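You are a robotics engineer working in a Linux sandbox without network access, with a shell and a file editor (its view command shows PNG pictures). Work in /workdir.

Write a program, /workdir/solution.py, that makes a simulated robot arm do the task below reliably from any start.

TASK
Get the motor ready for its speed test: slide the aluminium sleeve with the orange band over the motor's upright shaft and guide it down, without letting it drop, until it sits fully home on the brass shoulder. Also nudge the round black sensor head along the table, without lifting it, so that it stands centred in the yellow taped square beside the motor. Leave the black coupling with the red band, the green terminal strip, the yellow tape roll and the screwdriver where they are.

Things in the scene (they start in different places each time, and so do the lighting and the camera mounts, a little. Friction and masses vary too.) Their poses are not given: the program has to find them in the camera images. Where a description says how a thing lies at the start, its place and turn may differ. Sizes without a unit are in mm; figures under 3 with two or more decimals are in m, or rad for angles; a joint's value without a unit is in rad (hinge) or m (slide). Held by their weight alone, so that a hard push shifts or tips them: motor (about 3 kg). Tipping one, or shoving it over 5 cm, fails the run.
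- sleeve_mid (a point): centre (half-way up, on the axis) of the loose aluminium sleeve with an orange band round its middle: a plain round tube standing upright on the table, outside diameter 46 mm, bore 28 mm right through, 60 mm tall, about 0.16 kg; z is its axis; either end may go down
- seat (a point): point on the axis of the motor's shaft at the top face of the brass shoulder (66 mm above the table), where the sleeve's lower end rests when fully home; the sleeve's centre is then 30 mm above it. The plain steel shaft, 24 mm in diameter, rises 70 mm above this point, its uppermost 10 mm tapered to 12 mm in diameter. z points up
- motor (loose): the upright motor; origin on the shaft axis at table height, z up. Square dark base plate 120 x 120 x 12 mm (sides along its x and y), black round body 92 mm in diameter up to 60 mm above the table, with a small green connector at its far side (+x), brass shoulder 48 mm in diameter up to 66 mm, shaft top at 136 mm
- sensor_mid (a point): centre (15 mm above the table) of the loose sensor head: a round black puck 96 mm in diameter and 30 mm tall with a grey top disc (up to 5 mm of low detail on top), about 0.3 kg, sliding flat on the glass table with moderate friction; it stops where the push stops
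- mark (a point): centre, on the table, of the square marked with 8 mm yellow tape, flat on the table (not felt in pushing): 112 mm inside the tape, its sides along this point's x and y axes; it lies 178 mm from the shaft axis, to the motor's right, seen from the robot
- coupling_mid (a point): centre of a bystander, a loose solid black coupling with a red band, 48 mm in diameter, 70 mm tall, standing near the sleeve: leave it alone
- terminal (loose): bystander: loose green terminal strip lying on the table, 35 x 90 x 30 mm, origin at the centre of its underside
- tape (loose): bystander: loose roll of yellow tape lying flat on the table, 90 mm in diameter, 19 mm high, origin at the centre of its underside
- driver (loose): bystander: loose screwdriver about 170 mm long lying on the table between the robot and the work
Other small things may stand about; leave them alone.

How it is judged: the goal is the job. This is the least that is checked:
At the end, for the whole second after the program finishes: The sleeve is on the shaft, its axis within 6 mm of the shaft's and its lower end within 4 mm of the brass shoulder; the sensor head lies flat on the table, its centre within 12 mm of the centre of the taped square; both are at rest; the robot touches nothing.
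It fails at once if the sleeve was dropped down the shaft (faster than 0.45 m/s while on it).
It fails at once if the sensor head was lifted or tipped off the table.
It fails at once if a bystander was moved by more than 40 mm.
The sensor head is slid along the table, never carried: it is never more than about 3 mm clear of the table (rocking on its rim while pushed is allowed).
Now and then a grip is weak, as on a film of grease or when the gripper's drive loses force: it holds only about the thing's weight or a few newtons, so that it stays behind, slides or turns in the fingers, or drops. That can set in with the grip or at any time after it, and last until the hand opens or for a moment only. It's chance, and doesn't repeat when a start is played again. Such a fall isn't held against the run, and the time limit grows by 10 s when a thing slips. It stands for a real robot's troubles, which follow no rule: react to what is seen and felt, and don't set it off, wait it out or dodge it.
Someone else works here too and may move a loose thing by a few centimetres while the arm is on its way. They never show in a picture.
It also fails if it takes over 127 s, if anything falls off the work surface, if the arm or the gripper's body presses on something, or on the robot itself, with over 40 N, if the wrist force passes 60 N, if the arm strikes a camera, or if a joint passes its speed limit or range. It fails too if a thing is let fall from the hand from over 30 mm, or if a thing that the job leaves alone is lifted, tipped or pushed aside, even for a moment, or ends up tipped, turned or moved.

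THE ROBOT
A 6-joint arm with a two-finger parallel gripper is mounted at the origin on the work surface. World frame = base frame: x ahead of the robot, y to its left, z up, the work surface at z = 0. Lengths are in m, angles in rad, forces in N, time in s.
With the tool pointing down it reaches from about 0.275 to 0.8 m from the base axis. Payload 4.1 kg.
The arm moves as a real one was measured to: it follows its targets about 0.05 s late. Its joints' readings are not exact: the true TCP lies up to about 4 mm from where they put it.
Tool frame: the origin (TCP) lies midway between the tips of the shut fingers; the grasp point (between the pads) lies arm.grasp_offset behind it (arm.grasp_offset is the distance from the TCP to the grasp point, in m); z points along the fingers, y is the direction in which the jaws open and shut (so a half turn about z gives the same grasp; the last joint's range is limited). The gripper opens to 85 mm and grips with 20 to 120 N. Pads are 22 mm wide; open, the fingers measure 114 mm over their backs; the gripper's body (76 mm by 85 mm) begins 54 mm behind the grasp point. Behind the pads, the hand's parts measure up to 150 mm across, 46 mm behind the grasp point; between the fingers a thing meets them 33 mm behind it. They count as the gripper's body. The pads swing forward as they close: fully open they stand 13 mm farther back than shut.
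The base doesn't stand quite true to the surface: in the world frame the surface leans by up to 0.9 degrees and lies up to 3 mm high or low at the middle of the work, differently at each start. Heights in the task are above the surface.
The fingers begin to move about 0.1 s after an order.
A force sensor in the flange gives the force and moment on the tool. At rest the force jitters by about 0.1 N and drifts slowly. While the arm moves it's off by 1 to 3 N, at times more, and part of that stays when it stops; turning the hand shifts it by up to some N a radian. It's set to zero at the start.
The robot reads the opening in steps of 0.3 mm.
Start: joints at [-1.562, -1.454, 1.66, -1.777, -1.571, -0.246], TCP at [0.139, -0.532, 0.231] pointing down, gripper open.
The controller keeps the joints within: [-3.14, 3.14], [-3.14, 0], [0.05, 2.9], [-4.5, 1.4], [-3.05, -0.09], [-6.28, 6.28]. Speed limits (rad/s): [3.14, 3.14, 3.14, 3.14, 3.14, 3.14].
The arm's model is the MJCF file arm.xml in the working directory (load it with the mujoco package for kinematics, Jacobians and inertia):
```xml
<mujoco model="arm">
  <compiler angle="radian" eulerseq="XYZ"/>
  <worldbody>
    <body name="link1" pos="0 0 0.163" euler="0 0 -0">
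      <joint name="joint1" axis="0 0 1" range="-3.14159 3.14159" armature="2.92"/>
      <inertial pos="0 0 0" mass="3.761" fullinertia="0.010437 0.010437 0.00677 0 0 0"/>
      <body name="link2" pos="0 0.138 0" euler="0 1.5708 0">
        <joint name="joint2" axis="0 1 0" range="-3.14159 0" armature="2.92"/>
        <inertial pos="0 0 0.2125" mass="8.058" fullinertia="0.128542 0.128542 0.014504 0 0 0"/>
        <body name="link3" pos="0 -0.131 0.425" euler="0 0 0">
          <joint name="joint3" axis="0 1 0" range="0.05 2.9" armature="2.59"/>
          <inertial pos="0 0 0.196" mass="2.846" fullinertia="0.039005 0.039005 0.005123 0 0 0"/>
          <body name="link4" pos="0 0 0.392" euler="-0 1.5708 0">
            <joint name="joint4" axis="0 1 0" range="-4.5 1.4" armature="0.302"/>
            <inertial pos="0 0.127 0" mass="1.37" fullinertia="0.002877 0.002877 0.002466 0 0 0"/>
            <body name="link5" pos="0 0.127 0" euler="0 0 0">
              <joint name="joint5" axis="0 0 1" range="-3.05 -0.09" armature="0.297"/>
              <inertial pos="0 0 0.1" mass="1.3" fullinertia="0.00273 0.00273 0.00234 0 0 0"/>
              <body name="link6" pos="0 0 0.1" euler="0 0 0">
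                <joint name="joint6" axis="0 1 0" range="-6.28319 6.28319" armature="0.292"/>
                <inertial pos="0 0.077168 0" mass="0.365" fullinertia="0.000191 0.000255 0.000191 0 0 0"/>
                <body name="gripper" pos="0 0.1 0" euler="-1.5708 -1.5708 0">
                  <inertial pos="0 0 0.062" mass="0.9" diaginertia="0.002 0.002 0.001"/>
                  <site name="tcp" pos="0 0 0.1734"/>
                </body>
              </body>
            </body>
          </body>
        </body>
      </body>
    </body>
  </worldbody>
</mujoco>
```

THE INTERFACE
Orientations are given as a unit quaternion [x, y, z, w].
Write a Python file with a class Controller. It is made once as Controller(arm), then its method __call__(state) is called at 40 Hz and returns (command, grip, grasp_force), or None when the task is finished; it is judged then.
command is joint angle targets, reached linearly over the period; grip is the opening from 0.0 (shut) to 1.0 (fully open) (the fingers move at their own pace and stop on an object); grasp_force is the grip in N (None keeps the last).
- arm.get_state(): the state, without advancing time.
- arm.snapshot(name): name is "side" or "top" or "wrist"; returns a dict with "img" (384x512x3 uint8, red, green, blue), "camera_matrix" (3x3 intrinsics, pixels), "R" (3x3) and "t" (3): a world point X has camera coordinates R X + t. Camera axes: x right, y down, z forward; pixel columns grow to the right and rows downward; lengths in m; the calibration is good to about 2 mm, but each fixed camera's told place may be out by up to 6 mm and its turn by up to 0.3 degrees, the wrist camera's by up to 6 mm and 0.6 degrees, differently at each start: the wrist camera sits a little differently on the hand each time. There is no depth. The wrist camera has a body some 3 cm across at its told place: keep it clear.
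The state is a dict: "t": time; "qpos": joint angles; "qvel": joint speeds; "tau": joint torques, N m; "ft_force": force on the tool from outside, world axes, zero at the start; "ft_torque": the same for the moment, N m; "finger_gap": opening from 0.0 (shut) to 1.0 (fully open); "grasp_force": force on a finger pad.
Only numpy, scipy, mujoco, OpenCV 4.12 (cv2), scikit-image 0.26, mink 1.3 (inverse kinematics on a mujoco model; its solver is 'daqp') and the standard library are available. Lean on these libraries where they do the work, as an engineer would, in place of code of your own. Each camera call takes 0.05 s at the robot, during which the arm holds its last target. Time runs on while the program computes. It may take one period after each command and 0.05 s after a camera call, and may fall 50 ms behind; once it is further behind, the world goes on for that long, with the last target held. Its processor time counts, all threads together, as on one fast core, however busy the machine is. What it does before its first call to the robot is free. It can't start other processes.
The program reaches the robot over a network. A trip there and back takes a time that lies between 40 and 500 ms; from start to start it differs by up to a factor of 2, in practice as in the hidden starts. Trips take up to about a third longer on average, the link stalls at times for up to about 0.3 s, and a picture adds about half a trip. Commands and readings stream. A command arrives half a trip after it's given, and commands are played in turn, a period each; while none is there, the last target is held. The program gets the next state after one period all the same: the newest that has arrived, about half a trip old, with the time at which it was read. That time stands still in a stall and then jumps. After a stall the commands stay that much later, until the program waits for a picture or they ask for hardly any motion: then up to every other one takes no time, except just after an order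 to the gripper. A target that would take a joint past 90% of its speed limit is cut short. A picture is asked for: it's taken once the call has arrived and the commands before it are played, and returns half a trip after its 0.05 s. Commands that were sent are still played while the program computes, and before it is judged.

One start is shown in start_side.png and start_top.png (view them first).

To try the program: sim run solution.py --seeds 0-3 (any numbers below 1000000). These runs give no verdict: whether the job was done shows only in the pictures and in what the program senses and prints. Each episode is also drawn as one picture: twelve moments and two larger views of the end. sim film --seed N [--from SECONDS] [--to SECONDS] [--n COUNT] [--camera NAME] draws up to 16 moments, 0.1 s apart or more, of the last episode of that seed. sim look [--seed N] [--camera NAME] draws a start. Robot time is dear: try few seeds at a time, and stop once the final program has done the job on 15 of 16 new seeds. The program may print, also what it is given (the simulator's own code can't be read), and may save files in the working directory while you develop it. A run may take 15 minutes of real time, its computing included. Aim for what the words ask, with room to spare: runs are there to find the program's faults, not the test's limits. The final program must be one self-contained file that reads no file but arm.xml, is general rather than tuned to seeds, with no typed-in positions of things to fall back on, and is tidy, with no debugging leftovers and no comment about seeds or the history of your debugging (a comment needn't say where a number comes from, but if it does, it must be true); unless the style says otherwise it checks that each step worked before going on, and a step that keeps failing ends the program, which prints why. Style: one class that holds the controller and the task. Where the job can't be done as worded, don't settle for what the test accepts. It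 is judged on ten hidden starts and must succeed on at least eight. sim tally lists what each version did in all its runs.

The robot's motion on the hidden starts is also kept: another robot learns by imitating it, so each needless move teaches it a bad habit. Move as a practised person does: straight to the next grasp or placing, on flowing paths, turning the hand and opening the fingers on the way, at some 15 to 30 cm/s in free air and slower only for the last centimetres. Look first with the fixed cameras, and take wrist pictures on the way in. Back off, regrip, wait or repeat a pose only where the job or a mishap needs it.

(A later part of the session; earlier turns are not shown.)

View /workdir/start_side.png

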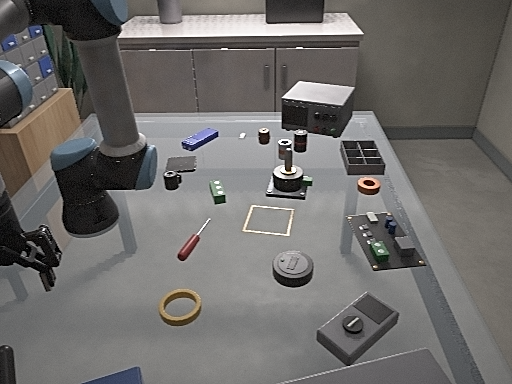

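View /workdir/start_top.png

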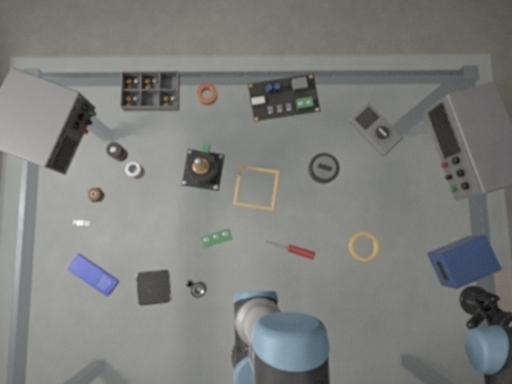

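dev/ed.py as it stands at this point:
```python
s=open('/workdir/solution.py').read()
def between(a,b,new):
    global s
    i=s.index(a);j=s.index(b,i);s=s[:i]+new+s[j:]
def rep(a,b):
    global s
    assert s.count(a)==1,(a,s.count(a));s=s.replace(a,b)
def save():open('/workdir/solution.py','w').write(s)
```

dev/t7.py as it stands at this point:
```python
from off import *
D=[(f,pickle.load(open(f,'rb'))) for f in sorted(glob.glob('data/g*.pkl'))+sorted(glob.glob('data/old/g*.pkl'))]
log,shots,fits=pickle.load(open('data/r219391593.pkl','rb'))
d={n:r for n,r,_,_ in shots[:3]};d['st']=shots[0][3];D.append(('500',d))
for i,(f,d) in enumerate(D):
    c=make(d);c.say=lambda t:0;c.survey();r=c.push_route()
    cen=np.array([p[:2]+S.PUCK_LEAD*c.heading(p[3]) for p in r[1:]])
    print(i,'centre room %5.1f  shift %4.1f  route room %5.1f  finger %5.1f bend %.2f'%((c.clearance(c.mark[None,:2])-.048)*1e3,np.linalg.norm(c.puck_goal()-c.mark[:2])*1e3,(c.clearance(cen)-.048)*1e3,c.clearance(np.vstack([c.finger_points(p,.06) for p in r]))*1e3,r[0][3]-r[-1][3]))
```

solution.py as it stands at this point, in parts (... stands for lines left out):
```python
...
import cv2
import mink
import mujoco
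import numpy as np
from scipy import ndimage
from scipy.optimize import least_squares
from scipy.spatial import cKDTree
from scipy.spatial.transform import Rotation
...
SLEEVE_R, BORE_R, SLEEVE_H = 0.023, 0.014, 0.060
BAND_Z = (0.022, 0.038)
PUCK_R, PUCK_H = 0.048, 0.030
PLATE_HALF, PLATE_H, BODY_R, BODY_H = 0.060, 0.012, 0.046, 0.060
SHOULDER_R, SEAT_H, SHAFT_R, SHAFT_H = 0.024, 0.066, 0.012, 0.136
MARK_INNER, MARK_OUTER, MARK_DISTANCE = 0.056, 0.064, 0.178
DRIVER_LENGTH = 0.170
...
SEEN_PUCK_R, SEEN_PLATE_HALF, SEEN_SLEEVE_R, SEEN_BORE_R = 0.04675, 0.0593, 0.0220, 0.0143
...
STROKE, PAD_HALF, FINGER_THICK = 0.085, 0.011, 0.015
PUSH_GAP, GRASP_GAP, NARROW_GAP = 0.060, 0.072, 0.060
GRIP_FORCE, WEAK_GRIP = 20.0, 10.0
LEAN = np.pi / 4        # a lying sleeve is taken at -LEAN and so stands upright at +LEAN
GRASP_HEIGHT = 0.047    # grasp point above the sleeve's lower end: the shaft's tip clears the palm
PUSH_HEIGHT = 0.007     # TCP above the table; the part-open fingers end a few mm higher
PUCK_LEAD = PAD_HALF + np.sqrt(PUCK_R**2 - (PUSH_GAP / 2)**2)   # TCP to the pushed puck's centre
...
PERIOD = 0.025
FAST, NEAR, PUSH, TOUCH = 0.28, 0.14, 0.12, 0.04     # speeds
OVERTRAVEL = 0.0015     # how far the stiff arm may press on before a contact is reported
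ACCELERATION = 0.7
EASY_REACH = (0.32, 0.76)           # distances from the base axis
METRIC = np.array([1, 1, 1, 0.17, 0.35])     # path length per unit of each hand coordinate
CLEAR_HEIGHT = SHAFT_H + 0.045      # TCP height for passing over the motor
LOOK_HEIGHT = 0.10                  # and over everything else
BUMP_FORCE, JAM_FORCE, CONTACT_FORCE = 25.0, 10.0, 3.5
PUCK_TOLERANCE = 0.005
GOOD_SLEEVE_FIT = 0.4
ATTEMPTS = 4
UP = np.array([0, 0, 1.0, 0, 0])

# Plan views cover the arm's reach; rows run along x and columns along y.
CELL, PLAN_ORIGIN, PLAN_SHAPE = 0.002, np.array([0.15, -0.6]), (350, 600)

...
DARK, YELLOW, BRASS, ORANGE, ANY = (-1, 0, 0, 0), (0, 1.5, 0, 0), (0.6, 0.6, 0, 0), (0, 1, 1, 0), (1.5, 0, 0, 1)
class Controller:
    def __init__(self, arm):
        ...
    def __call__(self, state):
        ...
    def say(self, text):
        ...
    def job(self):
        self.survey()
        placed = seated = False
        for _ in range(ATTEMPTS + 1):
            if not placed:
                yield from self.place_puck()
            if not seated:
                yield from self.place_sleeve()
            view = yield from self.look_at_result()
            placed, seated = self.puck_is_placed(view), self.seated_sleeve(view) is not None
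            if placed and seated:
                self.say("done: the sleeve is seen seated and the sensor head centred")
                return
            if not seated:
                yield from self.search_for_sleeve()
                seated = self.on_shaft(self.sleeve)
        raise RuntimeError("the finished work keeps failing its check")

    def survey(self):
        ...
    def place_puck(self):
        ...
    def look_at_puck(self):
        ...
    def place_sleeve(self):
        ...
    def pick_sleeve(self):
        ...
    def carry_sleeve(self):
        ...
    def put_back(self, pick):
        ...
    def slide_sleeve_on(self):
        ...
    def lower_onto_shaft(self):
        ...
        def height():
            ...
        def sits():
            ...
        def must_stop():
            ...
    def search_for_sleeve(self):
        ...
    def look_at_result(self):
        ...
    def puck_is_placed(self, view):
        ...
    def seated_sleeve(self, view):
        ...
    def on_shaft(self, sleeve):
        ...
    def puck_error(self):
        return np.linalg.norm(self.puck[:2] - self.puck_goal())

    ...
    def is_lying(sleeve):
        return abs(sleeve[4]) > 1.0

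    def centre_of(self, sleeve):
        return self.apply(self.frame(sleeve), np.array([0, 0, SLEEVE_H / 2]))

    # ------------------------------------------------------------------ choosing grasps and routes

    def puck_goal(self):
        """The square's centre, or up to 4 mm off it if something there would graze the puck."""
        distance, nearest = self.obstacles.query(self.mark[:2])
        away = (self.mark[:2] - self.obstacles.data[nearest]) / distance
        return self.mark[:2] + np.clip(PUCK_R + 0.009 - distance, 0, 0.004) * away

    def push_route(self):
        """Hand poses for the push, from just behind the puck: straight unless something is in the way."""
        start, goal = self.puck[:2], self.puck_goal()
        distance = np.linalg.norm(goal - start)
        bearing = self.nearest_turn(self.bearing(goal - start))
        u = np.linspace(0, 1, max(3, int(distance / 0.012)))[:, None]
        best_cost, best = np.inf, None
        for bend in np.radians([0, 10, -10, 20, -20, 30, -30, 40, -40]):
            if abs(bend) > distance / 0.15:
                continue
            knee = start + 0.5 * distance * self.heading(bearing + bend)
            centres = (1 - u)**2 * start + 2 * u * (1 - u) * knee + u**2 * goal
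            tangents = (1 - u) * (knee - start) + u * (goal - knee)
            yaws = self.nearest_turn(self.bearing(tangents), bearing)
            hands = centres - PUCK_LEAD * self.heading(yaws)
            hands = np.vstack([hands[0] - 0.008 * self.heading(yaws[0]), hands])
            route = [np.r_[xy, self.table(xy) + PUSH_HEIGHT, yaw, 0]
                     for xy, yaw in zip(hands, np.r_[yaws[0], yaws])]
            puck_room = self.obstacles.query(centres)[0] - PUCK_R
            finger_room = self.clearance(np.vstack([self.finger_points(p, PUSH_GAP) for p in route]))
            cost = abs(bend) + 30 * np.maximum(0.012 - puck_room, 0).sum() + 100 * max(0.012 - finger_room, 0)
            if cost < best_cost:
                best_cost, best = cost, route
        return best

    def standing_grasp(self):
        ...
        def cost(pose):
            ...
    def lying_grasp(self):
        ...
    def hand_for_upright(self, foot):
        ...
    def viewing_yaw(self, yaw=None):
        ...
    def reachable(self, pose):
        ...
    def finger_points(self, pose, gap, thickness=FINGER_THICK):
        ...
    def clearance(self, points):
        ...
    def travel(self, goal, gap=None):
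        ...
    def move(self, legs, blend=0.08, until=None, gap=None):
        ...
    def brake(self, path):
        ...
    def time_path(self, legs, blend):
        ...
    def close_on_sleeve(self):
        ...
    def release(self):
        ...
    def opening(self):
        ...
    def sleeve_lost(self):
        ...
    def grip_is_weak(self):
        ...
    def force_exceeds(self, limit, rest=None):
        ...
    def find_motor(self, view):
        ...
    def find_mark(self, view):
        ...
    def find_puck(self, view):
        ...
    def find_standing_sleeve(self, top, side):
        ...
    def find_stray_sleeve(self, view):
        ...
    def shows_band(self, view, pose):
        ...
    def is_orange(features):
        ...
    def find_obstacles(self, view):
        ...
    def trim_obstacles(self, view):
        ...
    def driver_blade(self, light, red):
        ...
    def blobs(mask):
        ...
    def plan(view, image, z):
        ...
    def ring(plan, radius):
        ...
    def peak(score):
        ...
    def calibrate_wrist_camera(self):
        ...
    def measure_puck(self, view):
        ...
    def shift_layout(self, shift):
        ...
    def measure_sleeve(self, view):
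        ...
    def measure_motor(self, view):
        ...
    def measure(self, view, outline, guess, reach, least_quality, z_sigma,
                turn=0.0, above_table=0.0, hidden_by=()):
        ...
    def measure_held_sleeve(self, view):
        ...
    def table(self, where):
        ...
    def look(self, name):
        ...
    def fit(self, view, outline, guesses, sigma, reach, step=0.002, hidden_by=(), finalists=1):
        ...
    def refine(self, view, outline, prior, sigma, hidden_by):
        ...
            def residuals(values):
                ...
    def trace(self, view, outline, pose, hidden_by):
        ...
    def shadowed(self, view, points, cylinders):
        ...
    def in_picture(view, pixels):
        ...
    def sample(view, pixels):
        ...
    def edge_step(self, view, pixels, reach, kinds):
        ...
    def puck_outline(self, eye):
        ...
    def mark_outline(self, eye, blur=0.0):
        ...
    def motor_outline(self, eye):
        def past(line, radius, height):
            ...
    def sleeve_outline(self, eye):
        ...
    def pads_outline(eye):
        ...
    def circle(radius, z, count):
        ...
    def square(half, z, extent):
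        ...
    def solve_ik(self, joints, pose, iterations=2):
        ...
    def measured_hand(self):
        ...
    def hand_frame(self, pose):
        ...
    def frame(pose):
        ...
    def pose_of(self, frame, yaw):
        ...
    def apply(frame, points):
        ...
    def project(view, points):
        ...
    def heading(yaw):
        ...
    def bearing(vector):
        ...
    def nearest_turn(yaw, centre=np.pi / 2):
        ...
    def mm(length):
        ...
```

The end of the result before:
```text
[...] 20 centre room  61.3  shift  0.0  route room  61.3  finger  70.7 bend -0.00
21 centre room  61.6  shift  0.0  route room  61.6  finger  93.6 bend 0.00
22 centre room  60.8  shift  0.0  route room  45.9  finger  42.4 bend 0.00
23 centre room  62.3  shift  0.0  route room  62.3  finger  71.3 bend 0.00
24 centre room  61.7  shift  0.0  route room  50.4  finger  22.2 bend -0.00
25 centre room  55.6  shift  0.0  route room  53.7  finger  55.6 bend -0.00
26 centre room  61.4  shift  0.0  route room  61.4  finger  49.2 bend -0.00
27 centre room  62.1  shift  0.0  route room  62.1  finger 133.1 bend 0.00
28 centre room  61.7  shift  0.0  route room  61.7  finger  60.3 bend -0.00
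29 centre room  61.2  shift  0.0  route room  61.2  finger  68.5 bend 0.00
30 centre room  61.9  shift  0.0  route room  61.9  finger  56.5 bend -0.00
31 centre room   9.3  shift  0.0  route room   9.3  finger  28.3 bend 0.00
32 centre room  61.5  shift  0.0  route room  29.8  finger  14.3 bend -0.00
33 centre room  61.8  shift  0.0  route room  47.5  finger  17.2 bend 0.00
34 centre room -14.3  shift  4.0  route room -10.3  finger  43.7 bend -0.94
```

```bash
cd /workdir/dev && cp ../solution.py v11.py && python - <<'E'
from ed import *
import ed
between('    def puck_goal(self):','    def push_route(self):','''    def puck_goal(self):
        """The square's centre or, if something lies in the way, the nearest spot where the puck clears it."""
        goal = self.mark[:2].copy()
        for room, longest_step in ((0.009, 0.004), *[(0.007, PUCK_R)] * 4):    # wished for, then needed
            distance, nearest = self.obstacles.query(goal)
            away = (goal - self.obstacles.data[nearest]) / distance
            goal += np.clip(PUCK_R + room - distance, 0, longest_step) * away
        return goal

''')
rep('''            if placed and seated:
                self.say(''','''            if placed and seated:
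                off_centre = np.linalg.norm(self.puck[:2] - self.mark[:2])
                if off_centre > MARK_INNER - PUCK_R:
                    raise RuntimeError(f"the sleeve is seated, but the sensor head is left {self.mm(off_centre)} "
                                       "off centre: going further would push a thing that lies in the square")
                self.say(''')
save()
E
cd .. && python dev/t7.py | awk '$6>0'
```

```text
0 centre room   7.2  shift  1.8  route room   9.0  finger  69.2 bend 0.00
8 centre room   5.3  shift  3.7  route room   9.0  finger  76.3 bend 0.00
34 centre room -14.3  shift 21.3  route room   7.0  finger  28.8 bend -0.00
```

```bash
cd /workdir/dev && python - <<'E'
from ed import *
between('        for room, longest_step in','        return goal\n\n    def push_route','''        for _ in range(4):
            distance, nearest = self.obstacles.query(goal)
            away = (goal - self.obstacles.data[nearest]) / distance
            goal += max(PUCK_R + PUCK_ROOM - distance, 0) * away
''')
rep('PUCK_TOLERANCE = 0.005\n','PUCK_TOLERANCE, PUCK_ROOM = 0.005, 0.008\n')
save()
E
cd .. && diff dev/v11.py solution.py; awk 'length>120' solution.py; sim run solution.py --seeds 500,309,300; sim tally | tail -2
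```

```text
49c49
< PUCK_TOLERANCE = 0.005
---
> PUCK_TOLERANCE, PUCK_ROOM = 0.005, 0.008
112a113,116
>                 off_centre = np.linalg.norm(self.puck[:2] - self.mark[:2])
>                 if off_centre > MARK_INNER - PUCK_R:
>                     raise RuntimeError(f"the sleeve is seated, but the sensor head is left {self.mm(off_centre)} "
>                                        "off centre: going further would push a thing that lies in the square")
351,354c355,361
<         """The square's centre, or up to 4 mm off it if something there would graze the puck."""
<         distance, nearest = self.obstacles.query(self.mark[:2])
<         away = (self.mark[:2] - self.obstacles.data[nearest]) / distance
<         return self.mark[:2] + np.clip(PUCK_R + 0.009 - distance, 0, 0.004) * away
---
>         """The square's centre or, if something lies in the way, the nearest spot where the puck clears it."""
>         goal = self.mark[:2].copy()
>         for _ in range(4):
>             distance, nearest = self.obstacles.query(goal)
>             away = (goal - self.obstacles.data[nearest]) / distance
>             goal += max(PUCK_R + PUCK_ROOM - distance, 0) * away
>         return goal
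seed 500: ran (39.83 s, 0.94 s of it while the program computed)
  peaks (forces smoothed over 0.04 s; joint_speed as a share of its limit): {'wrist_N': 18.25, 'joint_speed': 0.54}; upsets: ['sleeve was moved 22 mm at 12.3 s']
  printed:
      1.6 s  motor 487.7, 159.5 mm, square 450.0, -14.6 mm, sensor head 530.7, -267.8 mm, sleeve 676.0, 240.0 mm
      5.5 s  sensor head 80.7, -253.2 mm from the square's centre as last seen
      9.4 s  sensor head 19.0, 8.9 mm from the square's centre
     13.2 s  sleeve at 693.9, 229.4, 0.0 mm
     14.8 s  fingers closed at 45.4 mm with 16 N
     17.2 s  sleeve's foot at -0.6, -0.4, 29.3 mm in the hand
     17.2 s  motor at 486.9, 159.1, -0.1 mm
     20.9 s  shoulder felt -1.3 mm from the expected height
     22.6 s  sensor head 18.8, 9.3 mm from the square's centre
     26.9 s  sensor head 18.5, 9.5 mm from the square's centre
     35.5 s  sensor head 18.8, 2.4 mm from the square's centre
     38.3 s  sensor head 19.3, 2.0 mm from the square's centre
     38.3 s  giving up: the sleeve is seated, but the sensor head is left 19.4 mm off centre: going further would push a thing that lies in the square
seed 309: ran (21.85 s, 0.59 s of it while the program computed)
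  peaks (forces smoothed over 0.04 s; joint_speed as a share of its limit): {'wrist_N': 17.41, 'joint_speed': 0.52}
  printed:
      1.2 s  motor 481.1, 94.7 mm, square 461.1, -81.0 mm, sensor head 536.0, -139.4 mm, sleeve 534.0, 254.0 mm
      5.7 s  sensor head 75.0, -58.4 mm from the square's centre as last seen
      8.1 s  sensor head 2.7, -0.7 mm from the square's centre
     12.0 s  sleeve at 528.7, 250.6, -0.7 mm
     13.5 s  fingers closed at 44.3 mm with 20 N
     15.6 s  sleeve's foot at -0.2, -0.5, 27.2 mm in the hand
     15.6 s  motor at 473.7, 97.4, -1.0 mm
     18.7 s  shoulder felt -0.6 mm from the expected height
     20.3 s  sensor head 3.2, -0.6 mm from the square's centre
     20.3 s  done: the sleeve is seen seated and the sensor head centred
seed 300: ran (22.61 s, 0.62 s of it while the program computed)
  peaks (forces smoothed over 0.04 s; joint_speed as a share of its limit): {'wrist_N': 16.73, 'joint_speed': 0.5}; upsets: ['sleeve was moved 15 mm at 11.5 s']
  printed:
      1.2 s  motor 474.6, 43.4 mm, square 423.4, -126.5 mm, sensor head 553.6, -299.7 mm, sleeve 544.0, 250.0 mm
      5.3 s  sensor head 130.2, -173.2 mm from the square's centre as last seen
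      8.7 s  sensor head -0.6, -0.2 mm from the square's centre
     12.7 s  sleeve at 529.1, 241.7, -0.6 mm
     14.2 s  fingers closed at 44.3 mm with 21 N
     16.4 s  sleeve's foot at -0.9, -0.5, 28.0 mm in the hand
     16.4 s  motor at 478.5, 39.2, 0.1 mm
     19.5 s  shoulder felt -1.1 mm from the expected height
     21.1 s  sensor head -1.0, 0.3 mm from the square's centre
     21.1 s  done: the sleeve is seen seated and the sensor head centred
seed 300 drawn, picture: /workdir/pics/film_93_300.png
seed 309 drawn, picture: /workdir/pics/film_93_309.png
seed 500 drawn, picture: /workdir/pics/film_93_500.png
3 run
version 12, dev/logged.py: 1 runs, on seeds 500; peak wrist force 17 N, highest fall 0 mm, largest shift of a thing to be left alone 17 mm
version 13, solution.py as it stands: 3 runs, on seeds 300,309,500; peak wrist force 18 N, highest fall 0 mm, largest shift of a thing to be left alone 0 mm
```

```bash
cd /workdir/dev && python - <<'E'
from ed import *
rep('''        return np.linalg.norm(self.puck[:2] - self.puck_goal())
''','''        """How much nearer to the square's centre the puck could stand."""
        return np.linalg.norm(self.puck[:2] - self.mark[:2]) - np.linalg.norm(self.puck_goal() - self.mark[:2])
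''')
save()
E
cd .. && awk 'length>120' solution.py; sim run solution.py --seeds 500,700-707; sim tally | tail -1
```

```text
seed 500: ran (24.18 s, 0.66 s of it while the program computed)
  peaks (forces smoothed over 0.04 s; joint_speed as a share of its limit): {'wrist_N': 18.7, 'joint_speed': 0.49}; upsets: ['sleeve was moved 22 mm at 12.3 s']
  printed:
      1.6 s  motor 487.7, 159.5 mm, square 450.0, -14.6 mm, sensor head 530.7, -267.8 mm, sleeve 676.0, 240.0 mm
      5.5 s  sensor head 80.7, -253.2 mm from the square's centre as last seen
      9.4 s  sensor head 19.0, 8.9 mm from the square's centre
     13.2 s  sleeve at 693.9, 229.3, 0.1 mm
     14.8 s  fingers closed at 45.4 mm with 16 N
     17.2 s  sleeve's foot at -0.7, -0.3, 29.3 mm in the hand
     17.2 s  motor at 486.8, 159.1, -0.2 mm
     20.8 s  shoulder felt -1.1 mm from the expected height
     22.6 s  sensor head 18.9, 9.3 mm from the square's centre
     22.6 s  giving up: the sleeve is seated, but the sensor head is left 21.1 mm off centre: going further would push a thing that lies in the square
seed 700: ran (26.92 s, 0.67 s of it while the program computed)
  peaks (forces smoothed over 0.04 s; joint_speed as a share of its limit): {'wrist_N': 16.25, 'joint_speed': 0.52}; upsets: ['sleeve was moved 31 mm at 13.7 s']
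  printed:
      1.8 s  motor 517.4, 212.5 mm, square 483.7, 38.8 mm, sensor head 575.9, -328.5 mm, sleeve 474.0, 436.0 mm
      5.9 s  sensor head 92.2, -367.4 mm from the square's centre as last seen
     10.9 s  sensor head 0.1, -1.4 mm from the square's centre
     15.6 s  sleeve at 438.1, 446.2, 1.1 mm
     17.3 s  fingers closed at 45.4 mm with 20 N
     19.9 s  sleeve's foot at -0.6, -0.4, 28.4 mm in the hand
     19.9 s  motor at 520.3, 216.1, 0.4 mm
     23.5 s  shoulder felt -0.6 mm from the expected height
     25.4 s  sensor head 0.4, -1.4 mm from the square's centre
     25.4 s  done: the sleeve is seen seated and the sensor head centred
seed 701: ran (24.21 s, 0.66 s of it while the program computed)
  peaks (forces smoothed over 0.04 s; joint_speed as a share of its limit): {'wrist_N': 13.61, 'joint_speed': 0.42}; upsets: ['sleeve was moved 23 mm at 12.1 s']
  printed:
      1.5 s  motor 570.7, 105.5 mm, square 585.8, -71.7 mm, sensor head 580.3, -356.1 mm, sleeve 456.0, 374.0 mm
      5.3 s  sensor head -5.6, -284.4 mm from the square's centre as last seen
      9.4 s  sensor head -1.6, 1.0 mm from the square's centre
     13.5 s  sleeve at 429.8, 364.3, 0.6 mm
     15.1 s  fingers closed at 45.7 mm with 20 N
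     17.7 s  sleeve's foot at -0.7, -0.7, 28.6 mm in the hand
     17.7 s  motor at 569.6, 99.6, 1.5 mm
     21.0 s  shoulder felt -0.6 mm from the expected height
     22.6 s  sensor head -1.9, 1.0 mm from the square's centre
     22.6 s  done: the sleeve is seen seated and the sensor head centred
seed 702: ran (23.14 s, 0.7 s of it while the program computed)
  peaks (forces smoothed over 0.04 s; joint_speed as a share of its limit): {'wrist_N': 11.86, 'joint_speed': 0.48}
  printed:
      1.4 s  motor 559.6, 181.9 mm, square 561.7, 4.0 mm, sensor head 652.2, -190.3 mm, sleeve 524.0, 328.0 mm
      5.9 s  sensor head 90.5, -194.3 mm from the square's centre as last seen
      9.4 s  sensor head -1.1, 0.4 mm from the square's centre
     13.1 s  sleeve at 529.9, 332.9, 0.9 mm
     14.6 s  fingers closed at 45.4 mm with 21 N
     16.7 s  sleeve's foot at -0.3, -0.3, 28.1 mm in the hand
     16.7 s  motor at 562.3, 181.0, 1.7 mm
     19.9 s  shoulder felt -0.4 mm from the expected height
     21.6 s  sensor head -0.7, 0.2 mm from the square's centre
     21.6 s  done: the sleeve is seen seated and the sensor head centred
seed 703: ran (24.91 s, 0.61 s of it while the program computed)
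  peaks (forces smoothed over 0.04 s; joint_speed as a share of its limit): {'wrist_N': 16.19, 'joint_speed': 0.48}
  printed:
      1.7 s  motor 520.7, 120.0 mm, square 482.9, -53.5 mm, sensor head 584.4, -262.4 mm, sleeve 482.0, 344.0 mm
      6.0 s  sensor head 101.5, -209.0 mm from the square's centre as last seen
      9.7 s  sensor head -0.5, 0.2 mm from the square's centre
     13.9 s  sleeve at 488.9, 351.2, -0.7 mm
     15.4 s  fingers closed at 45.7 mm with 20 N
     17.9 s  sleeve's foot at -0.7, -0.1, 29.3 mm in the hand
     17.9 s  motor at 523.2, 126.6, -1.4 mm
     21.4 s  shoulder felt -0.2 mm from the expected height
     23.3 s  sensor head -0.9, 0.1 mm from the square's centre
     23.3 s  done: the sleeve is seen seated and the sensor head centred
seed 704: ran (24.17 s, 0.63 s of it while the program computed)
  peaks (forces smoothed over 0.04 s; joint_speed as a share of its limit): {'wrist_N': 18.45, 'joint_speed': 0.5}; upsets: ['sleeve was moved 15 mm at 12.5 s']
  printed:
      1.4 s  motor 452.7, 238.2 mm, square 450.8, 59.9 mm, sensor head 635.0, -191.1 mm, sleeve 534.0, 424.0 mm
      5.8 s  sensor head 184.2, -251.1 mm from the square's centre as last seen
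     10.0 s  sensor head -1.7, 1.1 mm from the square's centre
     13.9 s  sleeve at 532.5, 418.3, 1.0 mm
     15.4 s  fingers closed at 46.0 mm with 21 N
     17.6 s  sleeve's foot at -0.1, -0.5, 29.0 mm in the hand
     17.6 s  motor at 452.1, 241.8, 1.6 mm
     20.9 s  shoulder felt -0.5 mm from the expected height
     22.6 s  sensor head -1.4, 0.7 mm from the square's centre
     22.6 s  done: the sleeve is seen seated and the sensor head centred
seed 705: ran (22.67 s, 0.62 s of it while the program computed)
  peaks (forces smoothed over 0.04 s; joint_speed as a share of its limit): {'wrist_N': 13.28, 'joint_speed': 0.24}; upsets: ['sleeve was moved 32 mm at 10.2 s']
  printed:
      1.6 s  motor 666.1, 129.0 mm, square 606.6, -38.5 mm, sensor head 490.1, -167.3 mm, sleeve 474.0, 388.0 mm
      5.2 s  sensor head -116.5, -128.9 mm from the square's centre as last seen
      8.3 s  sensor head -0.6, 0.7 mm from the square's centre
     11.6 s  sleeve at 472.4, 356.7, -0.2 mm
     13.2 s  fingers closed at 45.7 mm with 20 N
     16.1 s  sleeve's foot at -0.7, -0.4, 28.0 mm in the hand
     16.1 s  motor at 665.8, 122.0, 2.4 mm
     19.4 s  shoulder felt -0.2 mm from the expected height
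     21.1 s  sensor head -0.4, -0.2 mm from the square's centre
     21.1 s  done: the sleeve is seen seated and the sensor head centred
seed 706: ran (25.54 s, 0.64 s of it while the program computed)
  peaks (forces smoothed over 0.04 s; joint_speed as a share of its limit): {'wrist_N': 4.05, 'joint_speed': 0.5}
  printed:
      1.9 s  motor 566.7, 228.0 mm, square 526.7, 55.2 mm, sensor head 493.1, -283.7 mm, sleeve 514.0, 352.0 mm
      5.8 s  sensor head -33.6, -338.9 mm from the square's centre as last seen
     10.4 s  sensor head 1.6, 2.1 mm from the square's centre
     14.6 s  sleeve at 515.5, 352.0, 9.0 mm
     16.2 s  fingers closed at 45.4 mm with 19 N
     18.4 s  sleeve's foot at -1.1, 2.2, 28.5 mm in the hand
     18.4 s  motor at 566.0, 225.4, 8.8 mm
     22.0 s  shoulder felt -0.2 mm from the expected height
     23.9 s  sensor head 1.9, 2.2 mm from the square's centre
     23.9 s  done: the sleeve is seen seated and the sensor head centred
seed 707: ran (26.32 s, 0.65 s of it while the program computed)
  peaks (forces smoothed over 0.04 s; joint_speed as a share of its limit): {'wrist_N': 15.75, 'joint_speed': 0.49}
  printed:
      1.9 s  motor 558.7, 243.7 mm, square 488.8, 79.8 mm, sensor head 492.0, -340.5 mm, sleeve 542.0, 408.0 mm
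      5.8 s  sensor head 3.1, -420.4 mm from the square's centre as last seen
     11.3 s  sensor head -1.1, -1.6 mm from the square's centre
     15.3 s  sleeve at 544.4, 408.5, 2.0 mm
     16.9 s  fingers closed at 45.4 mm with 18 N
     19.3 s  sleeve's foot at -0.4, -0.4, 28.1 mm in the hand
     19.3 s  motor at 557.0, 240.6, 0.6 mm
     22.9 s  shoulder felt -0.2 mm from the expected height
     24.7 s  sensor head -0.6, -1.1 mm from the square's centre
     24.7 s  done: the sleeve is seen seated and the sensor head centred
seed 500 drawn, picture: /workdir/pics/film_102_500.png
seed 700 drawn, picture: /workdir/pics/film_102_700.png
seed 701 drawn, picture: /workdir/pics/film_102_701.png
seed 702 drawn, picture: /workdir/pics/film_102_702.png
seed 703 drawn, picture: /workdir/pics/film_102_703.png
seed 704 drawn, picture: /workdir/pics/film_102_704.png
seed 705 drawn, picture: /workdir/pics/film_102_705.png
seed 706 drawn, picture: /workdir/pics/film_102_706.png
seed 707 drawn, picture: /workdir/pics/film_102_707.png
9 run
version 14, solution.py as it stands: 9 runs, on seeds 500,700-707; peak wrist force 19 N, highest fall 0 mm, largest shift of a thing to be left alone 0 mm
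```

```bash
cd /workdir && sim run solution.py --seeds 708-715; sim tally | tail -1; cat dev/diff.py; python -c "
import cv2;print(cv2.imread('pics/film_102_706.png').shape)"
```

View /workdir/pics/film_102_706.png

```text
seed 708: ran (26.47 s, 0.72 s of it while the program computed)
  peaks (forces smoothed over 0.04 s; joint_speed as a share of its limit): {'wrist_N': 11.47, 'joint_speed': 0.51}
  printed:
      1.9 s  motor 537.7, 318.7 mm, square 474.1, 152.2 mm, sensor head 575.5, -341.5 mm, sleeve 630.0, 214.0 mm
      6.1 s  sensor head 101.4, -493.7 mm from the square's centre as last seen
     12.1 s  sensor head -1.1, 0.6 mm from the square's centre
     15.6 s  sleeve at 627.0, 216.4, 1.1 mm
     17.2 s  fingers closed at 45.7 mm with 21 N
     19.5 s  sleeve's foot at -0.1, -0.4, 27.9 mm in the hand
     19.5 s  motor at 533.2, 316.7, 1.2 mm
     23.0 s  shoulder felt -0.1 mm from the expected height
     24.8 s  sensor head -0.5, 0.1 mm from the square's centre
     24.8 s  done: the sleeve is seen seated and the sensor head centred
seed 709: ran (25.43 s, 0.69 s of it while the program computed)
  peaks (forces smoothed over 0.04 s; joint_speed as a share of its limit): {'wrist_N': 16.75, 'joint_speed': 0.52}; upsets: ['sleeve was moved 29 mm at 13.6 s']
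  printed:
      1.6 s  motor 476.9, 95.9 mm, square 414.3, -69.7 mm, sensor head 654.2, -236.7 mm, sleeve 548.0, 310.0 mm
      6.3 s  sensor head 239.9, -167.0 mm from the square's centre as last seen
     10.4 s  sensor head 24.2, 8.5 mm from the square's centre
     14.7 s  sleeve at 533.7, 295.8, -3.0 mm
     16.3 s  fingers closed at 46.0 mm with 20 N
     18.7 s  sleeve's foot at -0.2, -0.2, 28.7 mm in the hand
     18.7 s  motor at 484.9, 91.4, -1.4 mm
     22.1 s  shoulder felt -0.4 mm from the expected height
     23.9 s  sensor head 24.3, 8.0 mm from the square's centre
     23.9 s  giving up: the sleeve is seated, but the sensor head is left 25.6 mm off centre: going further would push a thing that lies in the square
seed 710: ran (25.38 s, 0.68 s of it while the program computed)
  peaks (forces smoothed over 0.04 s; joint_speed as a share of its limit): {'wrist_N': 18.66, 'joint_speed': 0.53}
  printed:
      2.0 s  motor 488.6, 181.1 mm, square 441.2, 10.1 mm, sensor head 476.6, -243.2 mm, sleeve 382.0, 312.0 mm
      5.8 s  sensor head 35.4, -253.3 mm from the square's centre as last seen
     10.2 s  sensor head -1.6, 0.3 mm from the square's centre
     14.4 s  sleeve at 383.2, 317.2, -0.2 mm
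     16.0 s  fingers closed at 45.2 mm with 20 N
     18.4 s  sleeve's foot at -0.8, -0.2, 29.3 mm in the hand
     18.4 s  motor at 490.6, 180.7, 0.7 mm
     21.9 s  shoulder felt 0.2 mm from the expected height
     23.8 s  sensor head -1.1, 0.2 mm from the square's centre
     23.8 s  done: the sleeve is seen seated and the sensor head centred
seed 711: ran (22.12 s, 0.67 s of it while the program computed)
  peaks (forces smoothed over 0.04 s; joint_speed as a share of its limit): {'wrist_N': 15.56, 'joint_speed': 0.24}; upsets: ['sleeve was moved 17 mm at 10.2 s']
  printed:
      1.3 s  motor 569.7, 100.4 mm, square 564.8, -76.8 mm, sensor head 412.4, -158.4 mm, sleeve 468.0, 440.0 mm
      4.5 s  sensor head -152.4, -81.6 mm from the square's centre as last seen
      7.6 s  sensor head -0.7, 0.4 mm from the square's centre
     11.4 s  sleeve at 466.4, 427.9, -6.4 mm
     13.1 s  fingers closed at 45.7 mm with 21 N
     15.9 s  sleeve's foot at -1.7, -0.2, 29.3 mm in the hand
     15.9 s  motor at 579.4, 93.9, -2.7 mm
     18.9 s  shoulder felt 0.0 mm from the expected height
     20.6 s  sensor head -0.5, 0.2 mm from the square's centre
     20.6 s  done: the sleeve is seen seated and the sensor head centred
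seed 712: ran (24.64 s, 0.68 s of it while the program computed)
  peaks (forces smoothed over 0.04 s; joint_speed as a share of its limit): {'wrist_N': 19.4, 'joint_speed': 0.42}; upsets: ['sleeve was moved 18 mm at 12.7 s']
  printed:
      1.3 s  motor 449.1, 26.1 mm, square 434.0, -150.3 mm, sensor head 544.6, -338.1 mm, sleeve 418.0, 494.0 mm
      5.3 s  sensor head 110.6, -187.8 mm from the square's centre as last seen
      8.6 s  sensor head 15.5, -11.9 mm from the square's centre
     13.5 s  sleeve at 438.6, 506.9, 2.4 mm
     14.9 s  fingers closed at 45.7 mm with 22 N
     18.2 s  sleeve's foot at -0.3, -0.6, 28.4 mm in the hand
     18.2 s  motor at 451.9, 25.4, 0.5 mm
     21.5 s  shoulder felt -1.2 mm from the expected height
     23.1 s  sensor head 15.6, -12.0 mm from the square's centre
     23.1 s  giving up: the sleeve is seated, but the sensor head is left 19.7 mm off centre: going further would push a thing that lies in the square
seed 713: ran (24.84 s, 0.6 s of it while the program computed)
  peaks (forces smoothed over 0.04 s; joint_speed as a share of its limit): {'wrist_N': 17.51, 'joint_speed': 0.49}; upsets: ['sleeve was moved 25 mm at 11.9 s']
  printed:
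      1.8 s  motor 558.8, 63.5 mm, square 487.6, -100.3 mm, sensor head 528.4, -167.7 mm, sleeve 396.0, 346.0 mm
      6.1 s  sensor head 40.8, -67.5 mm from the square's centre as last seen
      8.6 s  sensor head -0.2, 0.4 mm from the square's centre
     13.1 s  sleeve at 420.1, 351.3, 0.9 mm
     14.7 s  fingers closed at 44.3 mm with 21 N
     17.5 s  sleeve's foot at -1.0, -0.2, 28.5 mm in the hand
     17.5 s  motor at 561.6, 64.6, 1.3 mm
     21.4 s  shoulder felt -1.3 mm from the expected height
     23.2 s  sensor head -0.4, 0.4 mm from the square's centre
     23.2 s  done: the sleeve is seen seated and the sensor head centred
seed 714: ran (22.64 s, 0.67 s of it while the program computed)
  peaks (forces smoothed over 0.04 s; joint_speed as a share of its limit): {'wrist_N': 13.8, 'joint_speed': 0.5}
  printed:
      1.4 s  motor 504.5, 131.9 mm, square 502.4, -46.7 mm, sensor head 542.8, -246.1 mm, sleeve 482.0, 282.0 mm
      5.3 s  sensor head 40.3, -199.4 mm from the square's centre as last seen
      8.6 s  sensor head -1.4, 1.7 mm from the square's centre
     12.4 s  sleeve at 483.5, 278.1, 1.8 mm
     13.9 s  fingers closed at 45.4 mm with 20 N
     16.0 s  sleeve's foot at -0.4, -0.2, 29.2 mm in the hand
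     16.0 s  motor at 506.7, 126.5, 3.0 mm
     19.5 s  shoulder felt -1.4 mm from the expected height
     21.1 s  sensor head -1.2, 1.3 mm from the square's centre
     21.1 s  done: the sleeve is seen seated and the sensor head centred
seed 715: ran (25.48 s, 0.64 s of it while the program computed)
  peaks (forces smoothed over 0.04 s; joint_speed as a share of its limit): {'wrist_N': 24.59, 'joint_speed': 0.49}; upsets: ['sleeve was moved 33 mm at 12.3 s']
  printed:
      2.0 s  motor 506.6, 108.8 mm, square 451.9, -59.5 mm, sensor head 452.3, -268.0 mm, sleeve 532.0, 260.0 mm
      5.9 s  sensor head 0.4, -208.5 mm from the square's centre as last seen
      9.5 s  sensor head -0.8, -0.5 mm from the square's centre
     13.5 s  sleeve at 566.9, 268.2, 3.1 mm
     15.4 s  fingers closed at 44.6 mm with 21 N
     17.8 s  sleeve's foot at -0.3, -0.4, 28.2 mm in the hand
     17.8 s  motor at 514.3, 114.2, 2.4 mm
     21.8 s  shoulder felt -0.6 mm from the expected height
     23.9 s  sensor head -0.7, -0.2 mm from the square's centre
     23.9 s  done: the sleeve is seen seated and the sensor head centred
seed 708 drawn, picture: /workdir/pics/film_110_708.png
seed 709 drawn, picture: /workdir/pics/film_110_709.png
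seed 710 drawn, picture: /workdir/pics/film_110_710.png
seed 711 drawn, picture: /workdir/pics/film_110_711.png
seed 712 drawn, picture: /workdir/pics/film_110_712.png
seed 713 drawn, picture: /workdir/pics/film_110_713.png
seed 714 drawn, picture: /workdir/pics/film_110_714.png
seed 715 drawn, picture: /workdir/pics/film_110_715.png
8 run
version 14, solution.py as it stands: 17 runs, on seeds 500,700-715; peak wrist force 25 N, highest fall 0 mm, largest shift of a thing to be left alone 0 mm
import subprocess,sys,cv2,numpy as np,re
out=[]
for s in sys.argv[1:]:
    row=[]
    for cam in('top','side'):
        p=subprocess.run(f'sim film --seed {s} --n 2 --camera {cam}',shell=True,capture_output=True,text=True).stdout.split()[-1]
        im=cv2.imread(p);h,w=im.shape[:2]
        a,b=(cv2.GaussianBlur(x.astype(np.float32),(0,0),.8) for x in(im[:,:h*4//3],im[:,h*4//3:2*(h*4//3)]))
        d=np.abs(a-b*np.median(a/(b+1))).max(2);v=a*.6;v[d>22]=(0,0,255);row.append(cv2.resize(v,(480,360)))
    out.append(np.hstack(row))
cv2.imwrite('pics/m.png',np.vstack([np.hstack(out[i:i+2]) for i in range(0,len(out),2)]))
(1125, 1200, 3)
```

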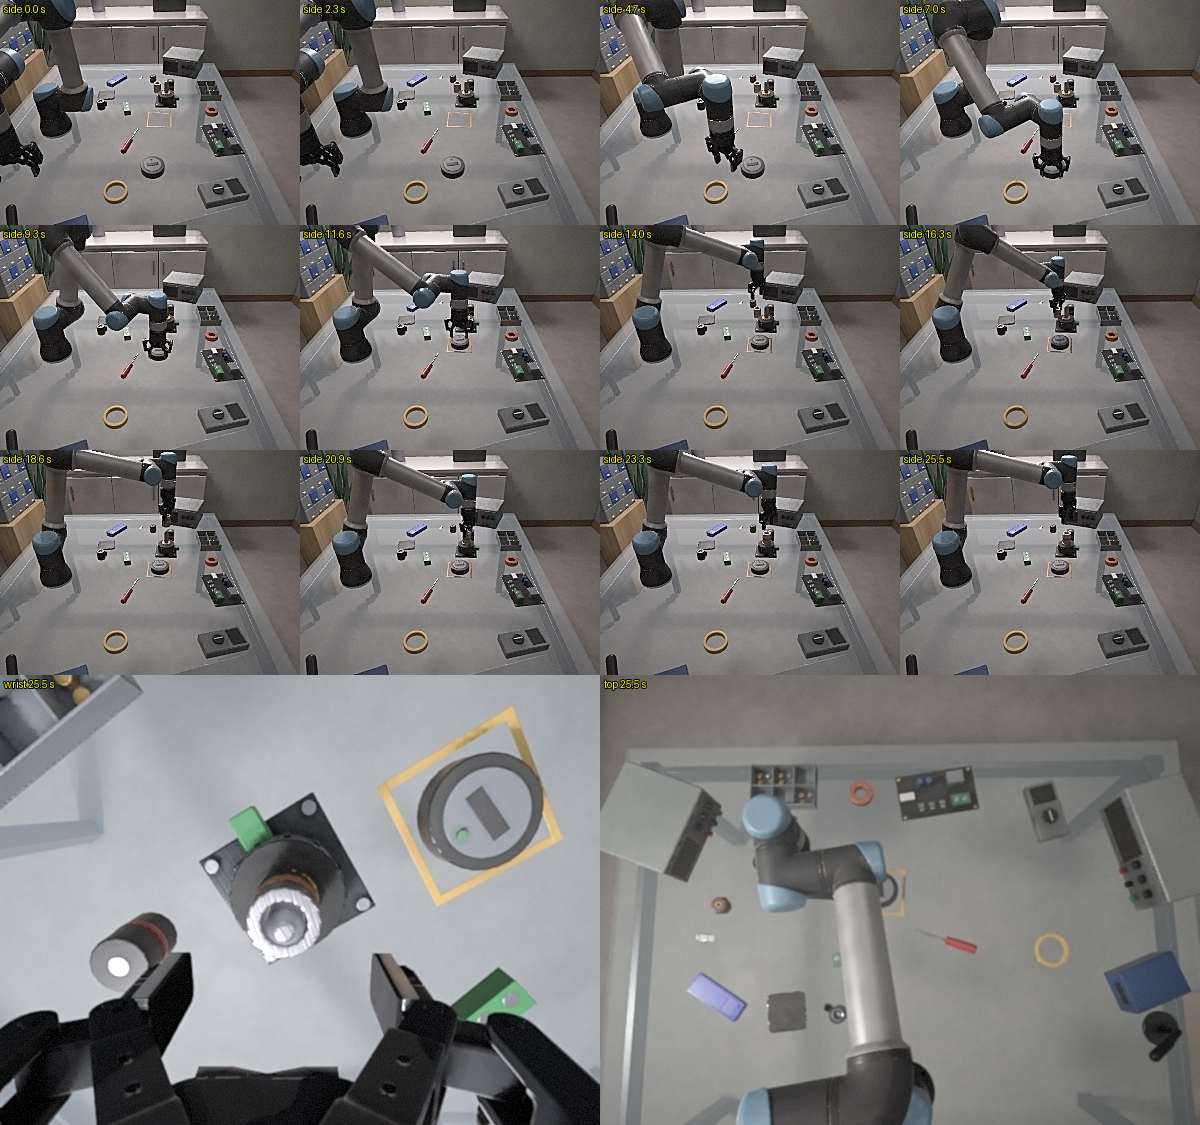

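View /workdir/pics/film_110_709.png

View /workdir/pics/film_110_712.png

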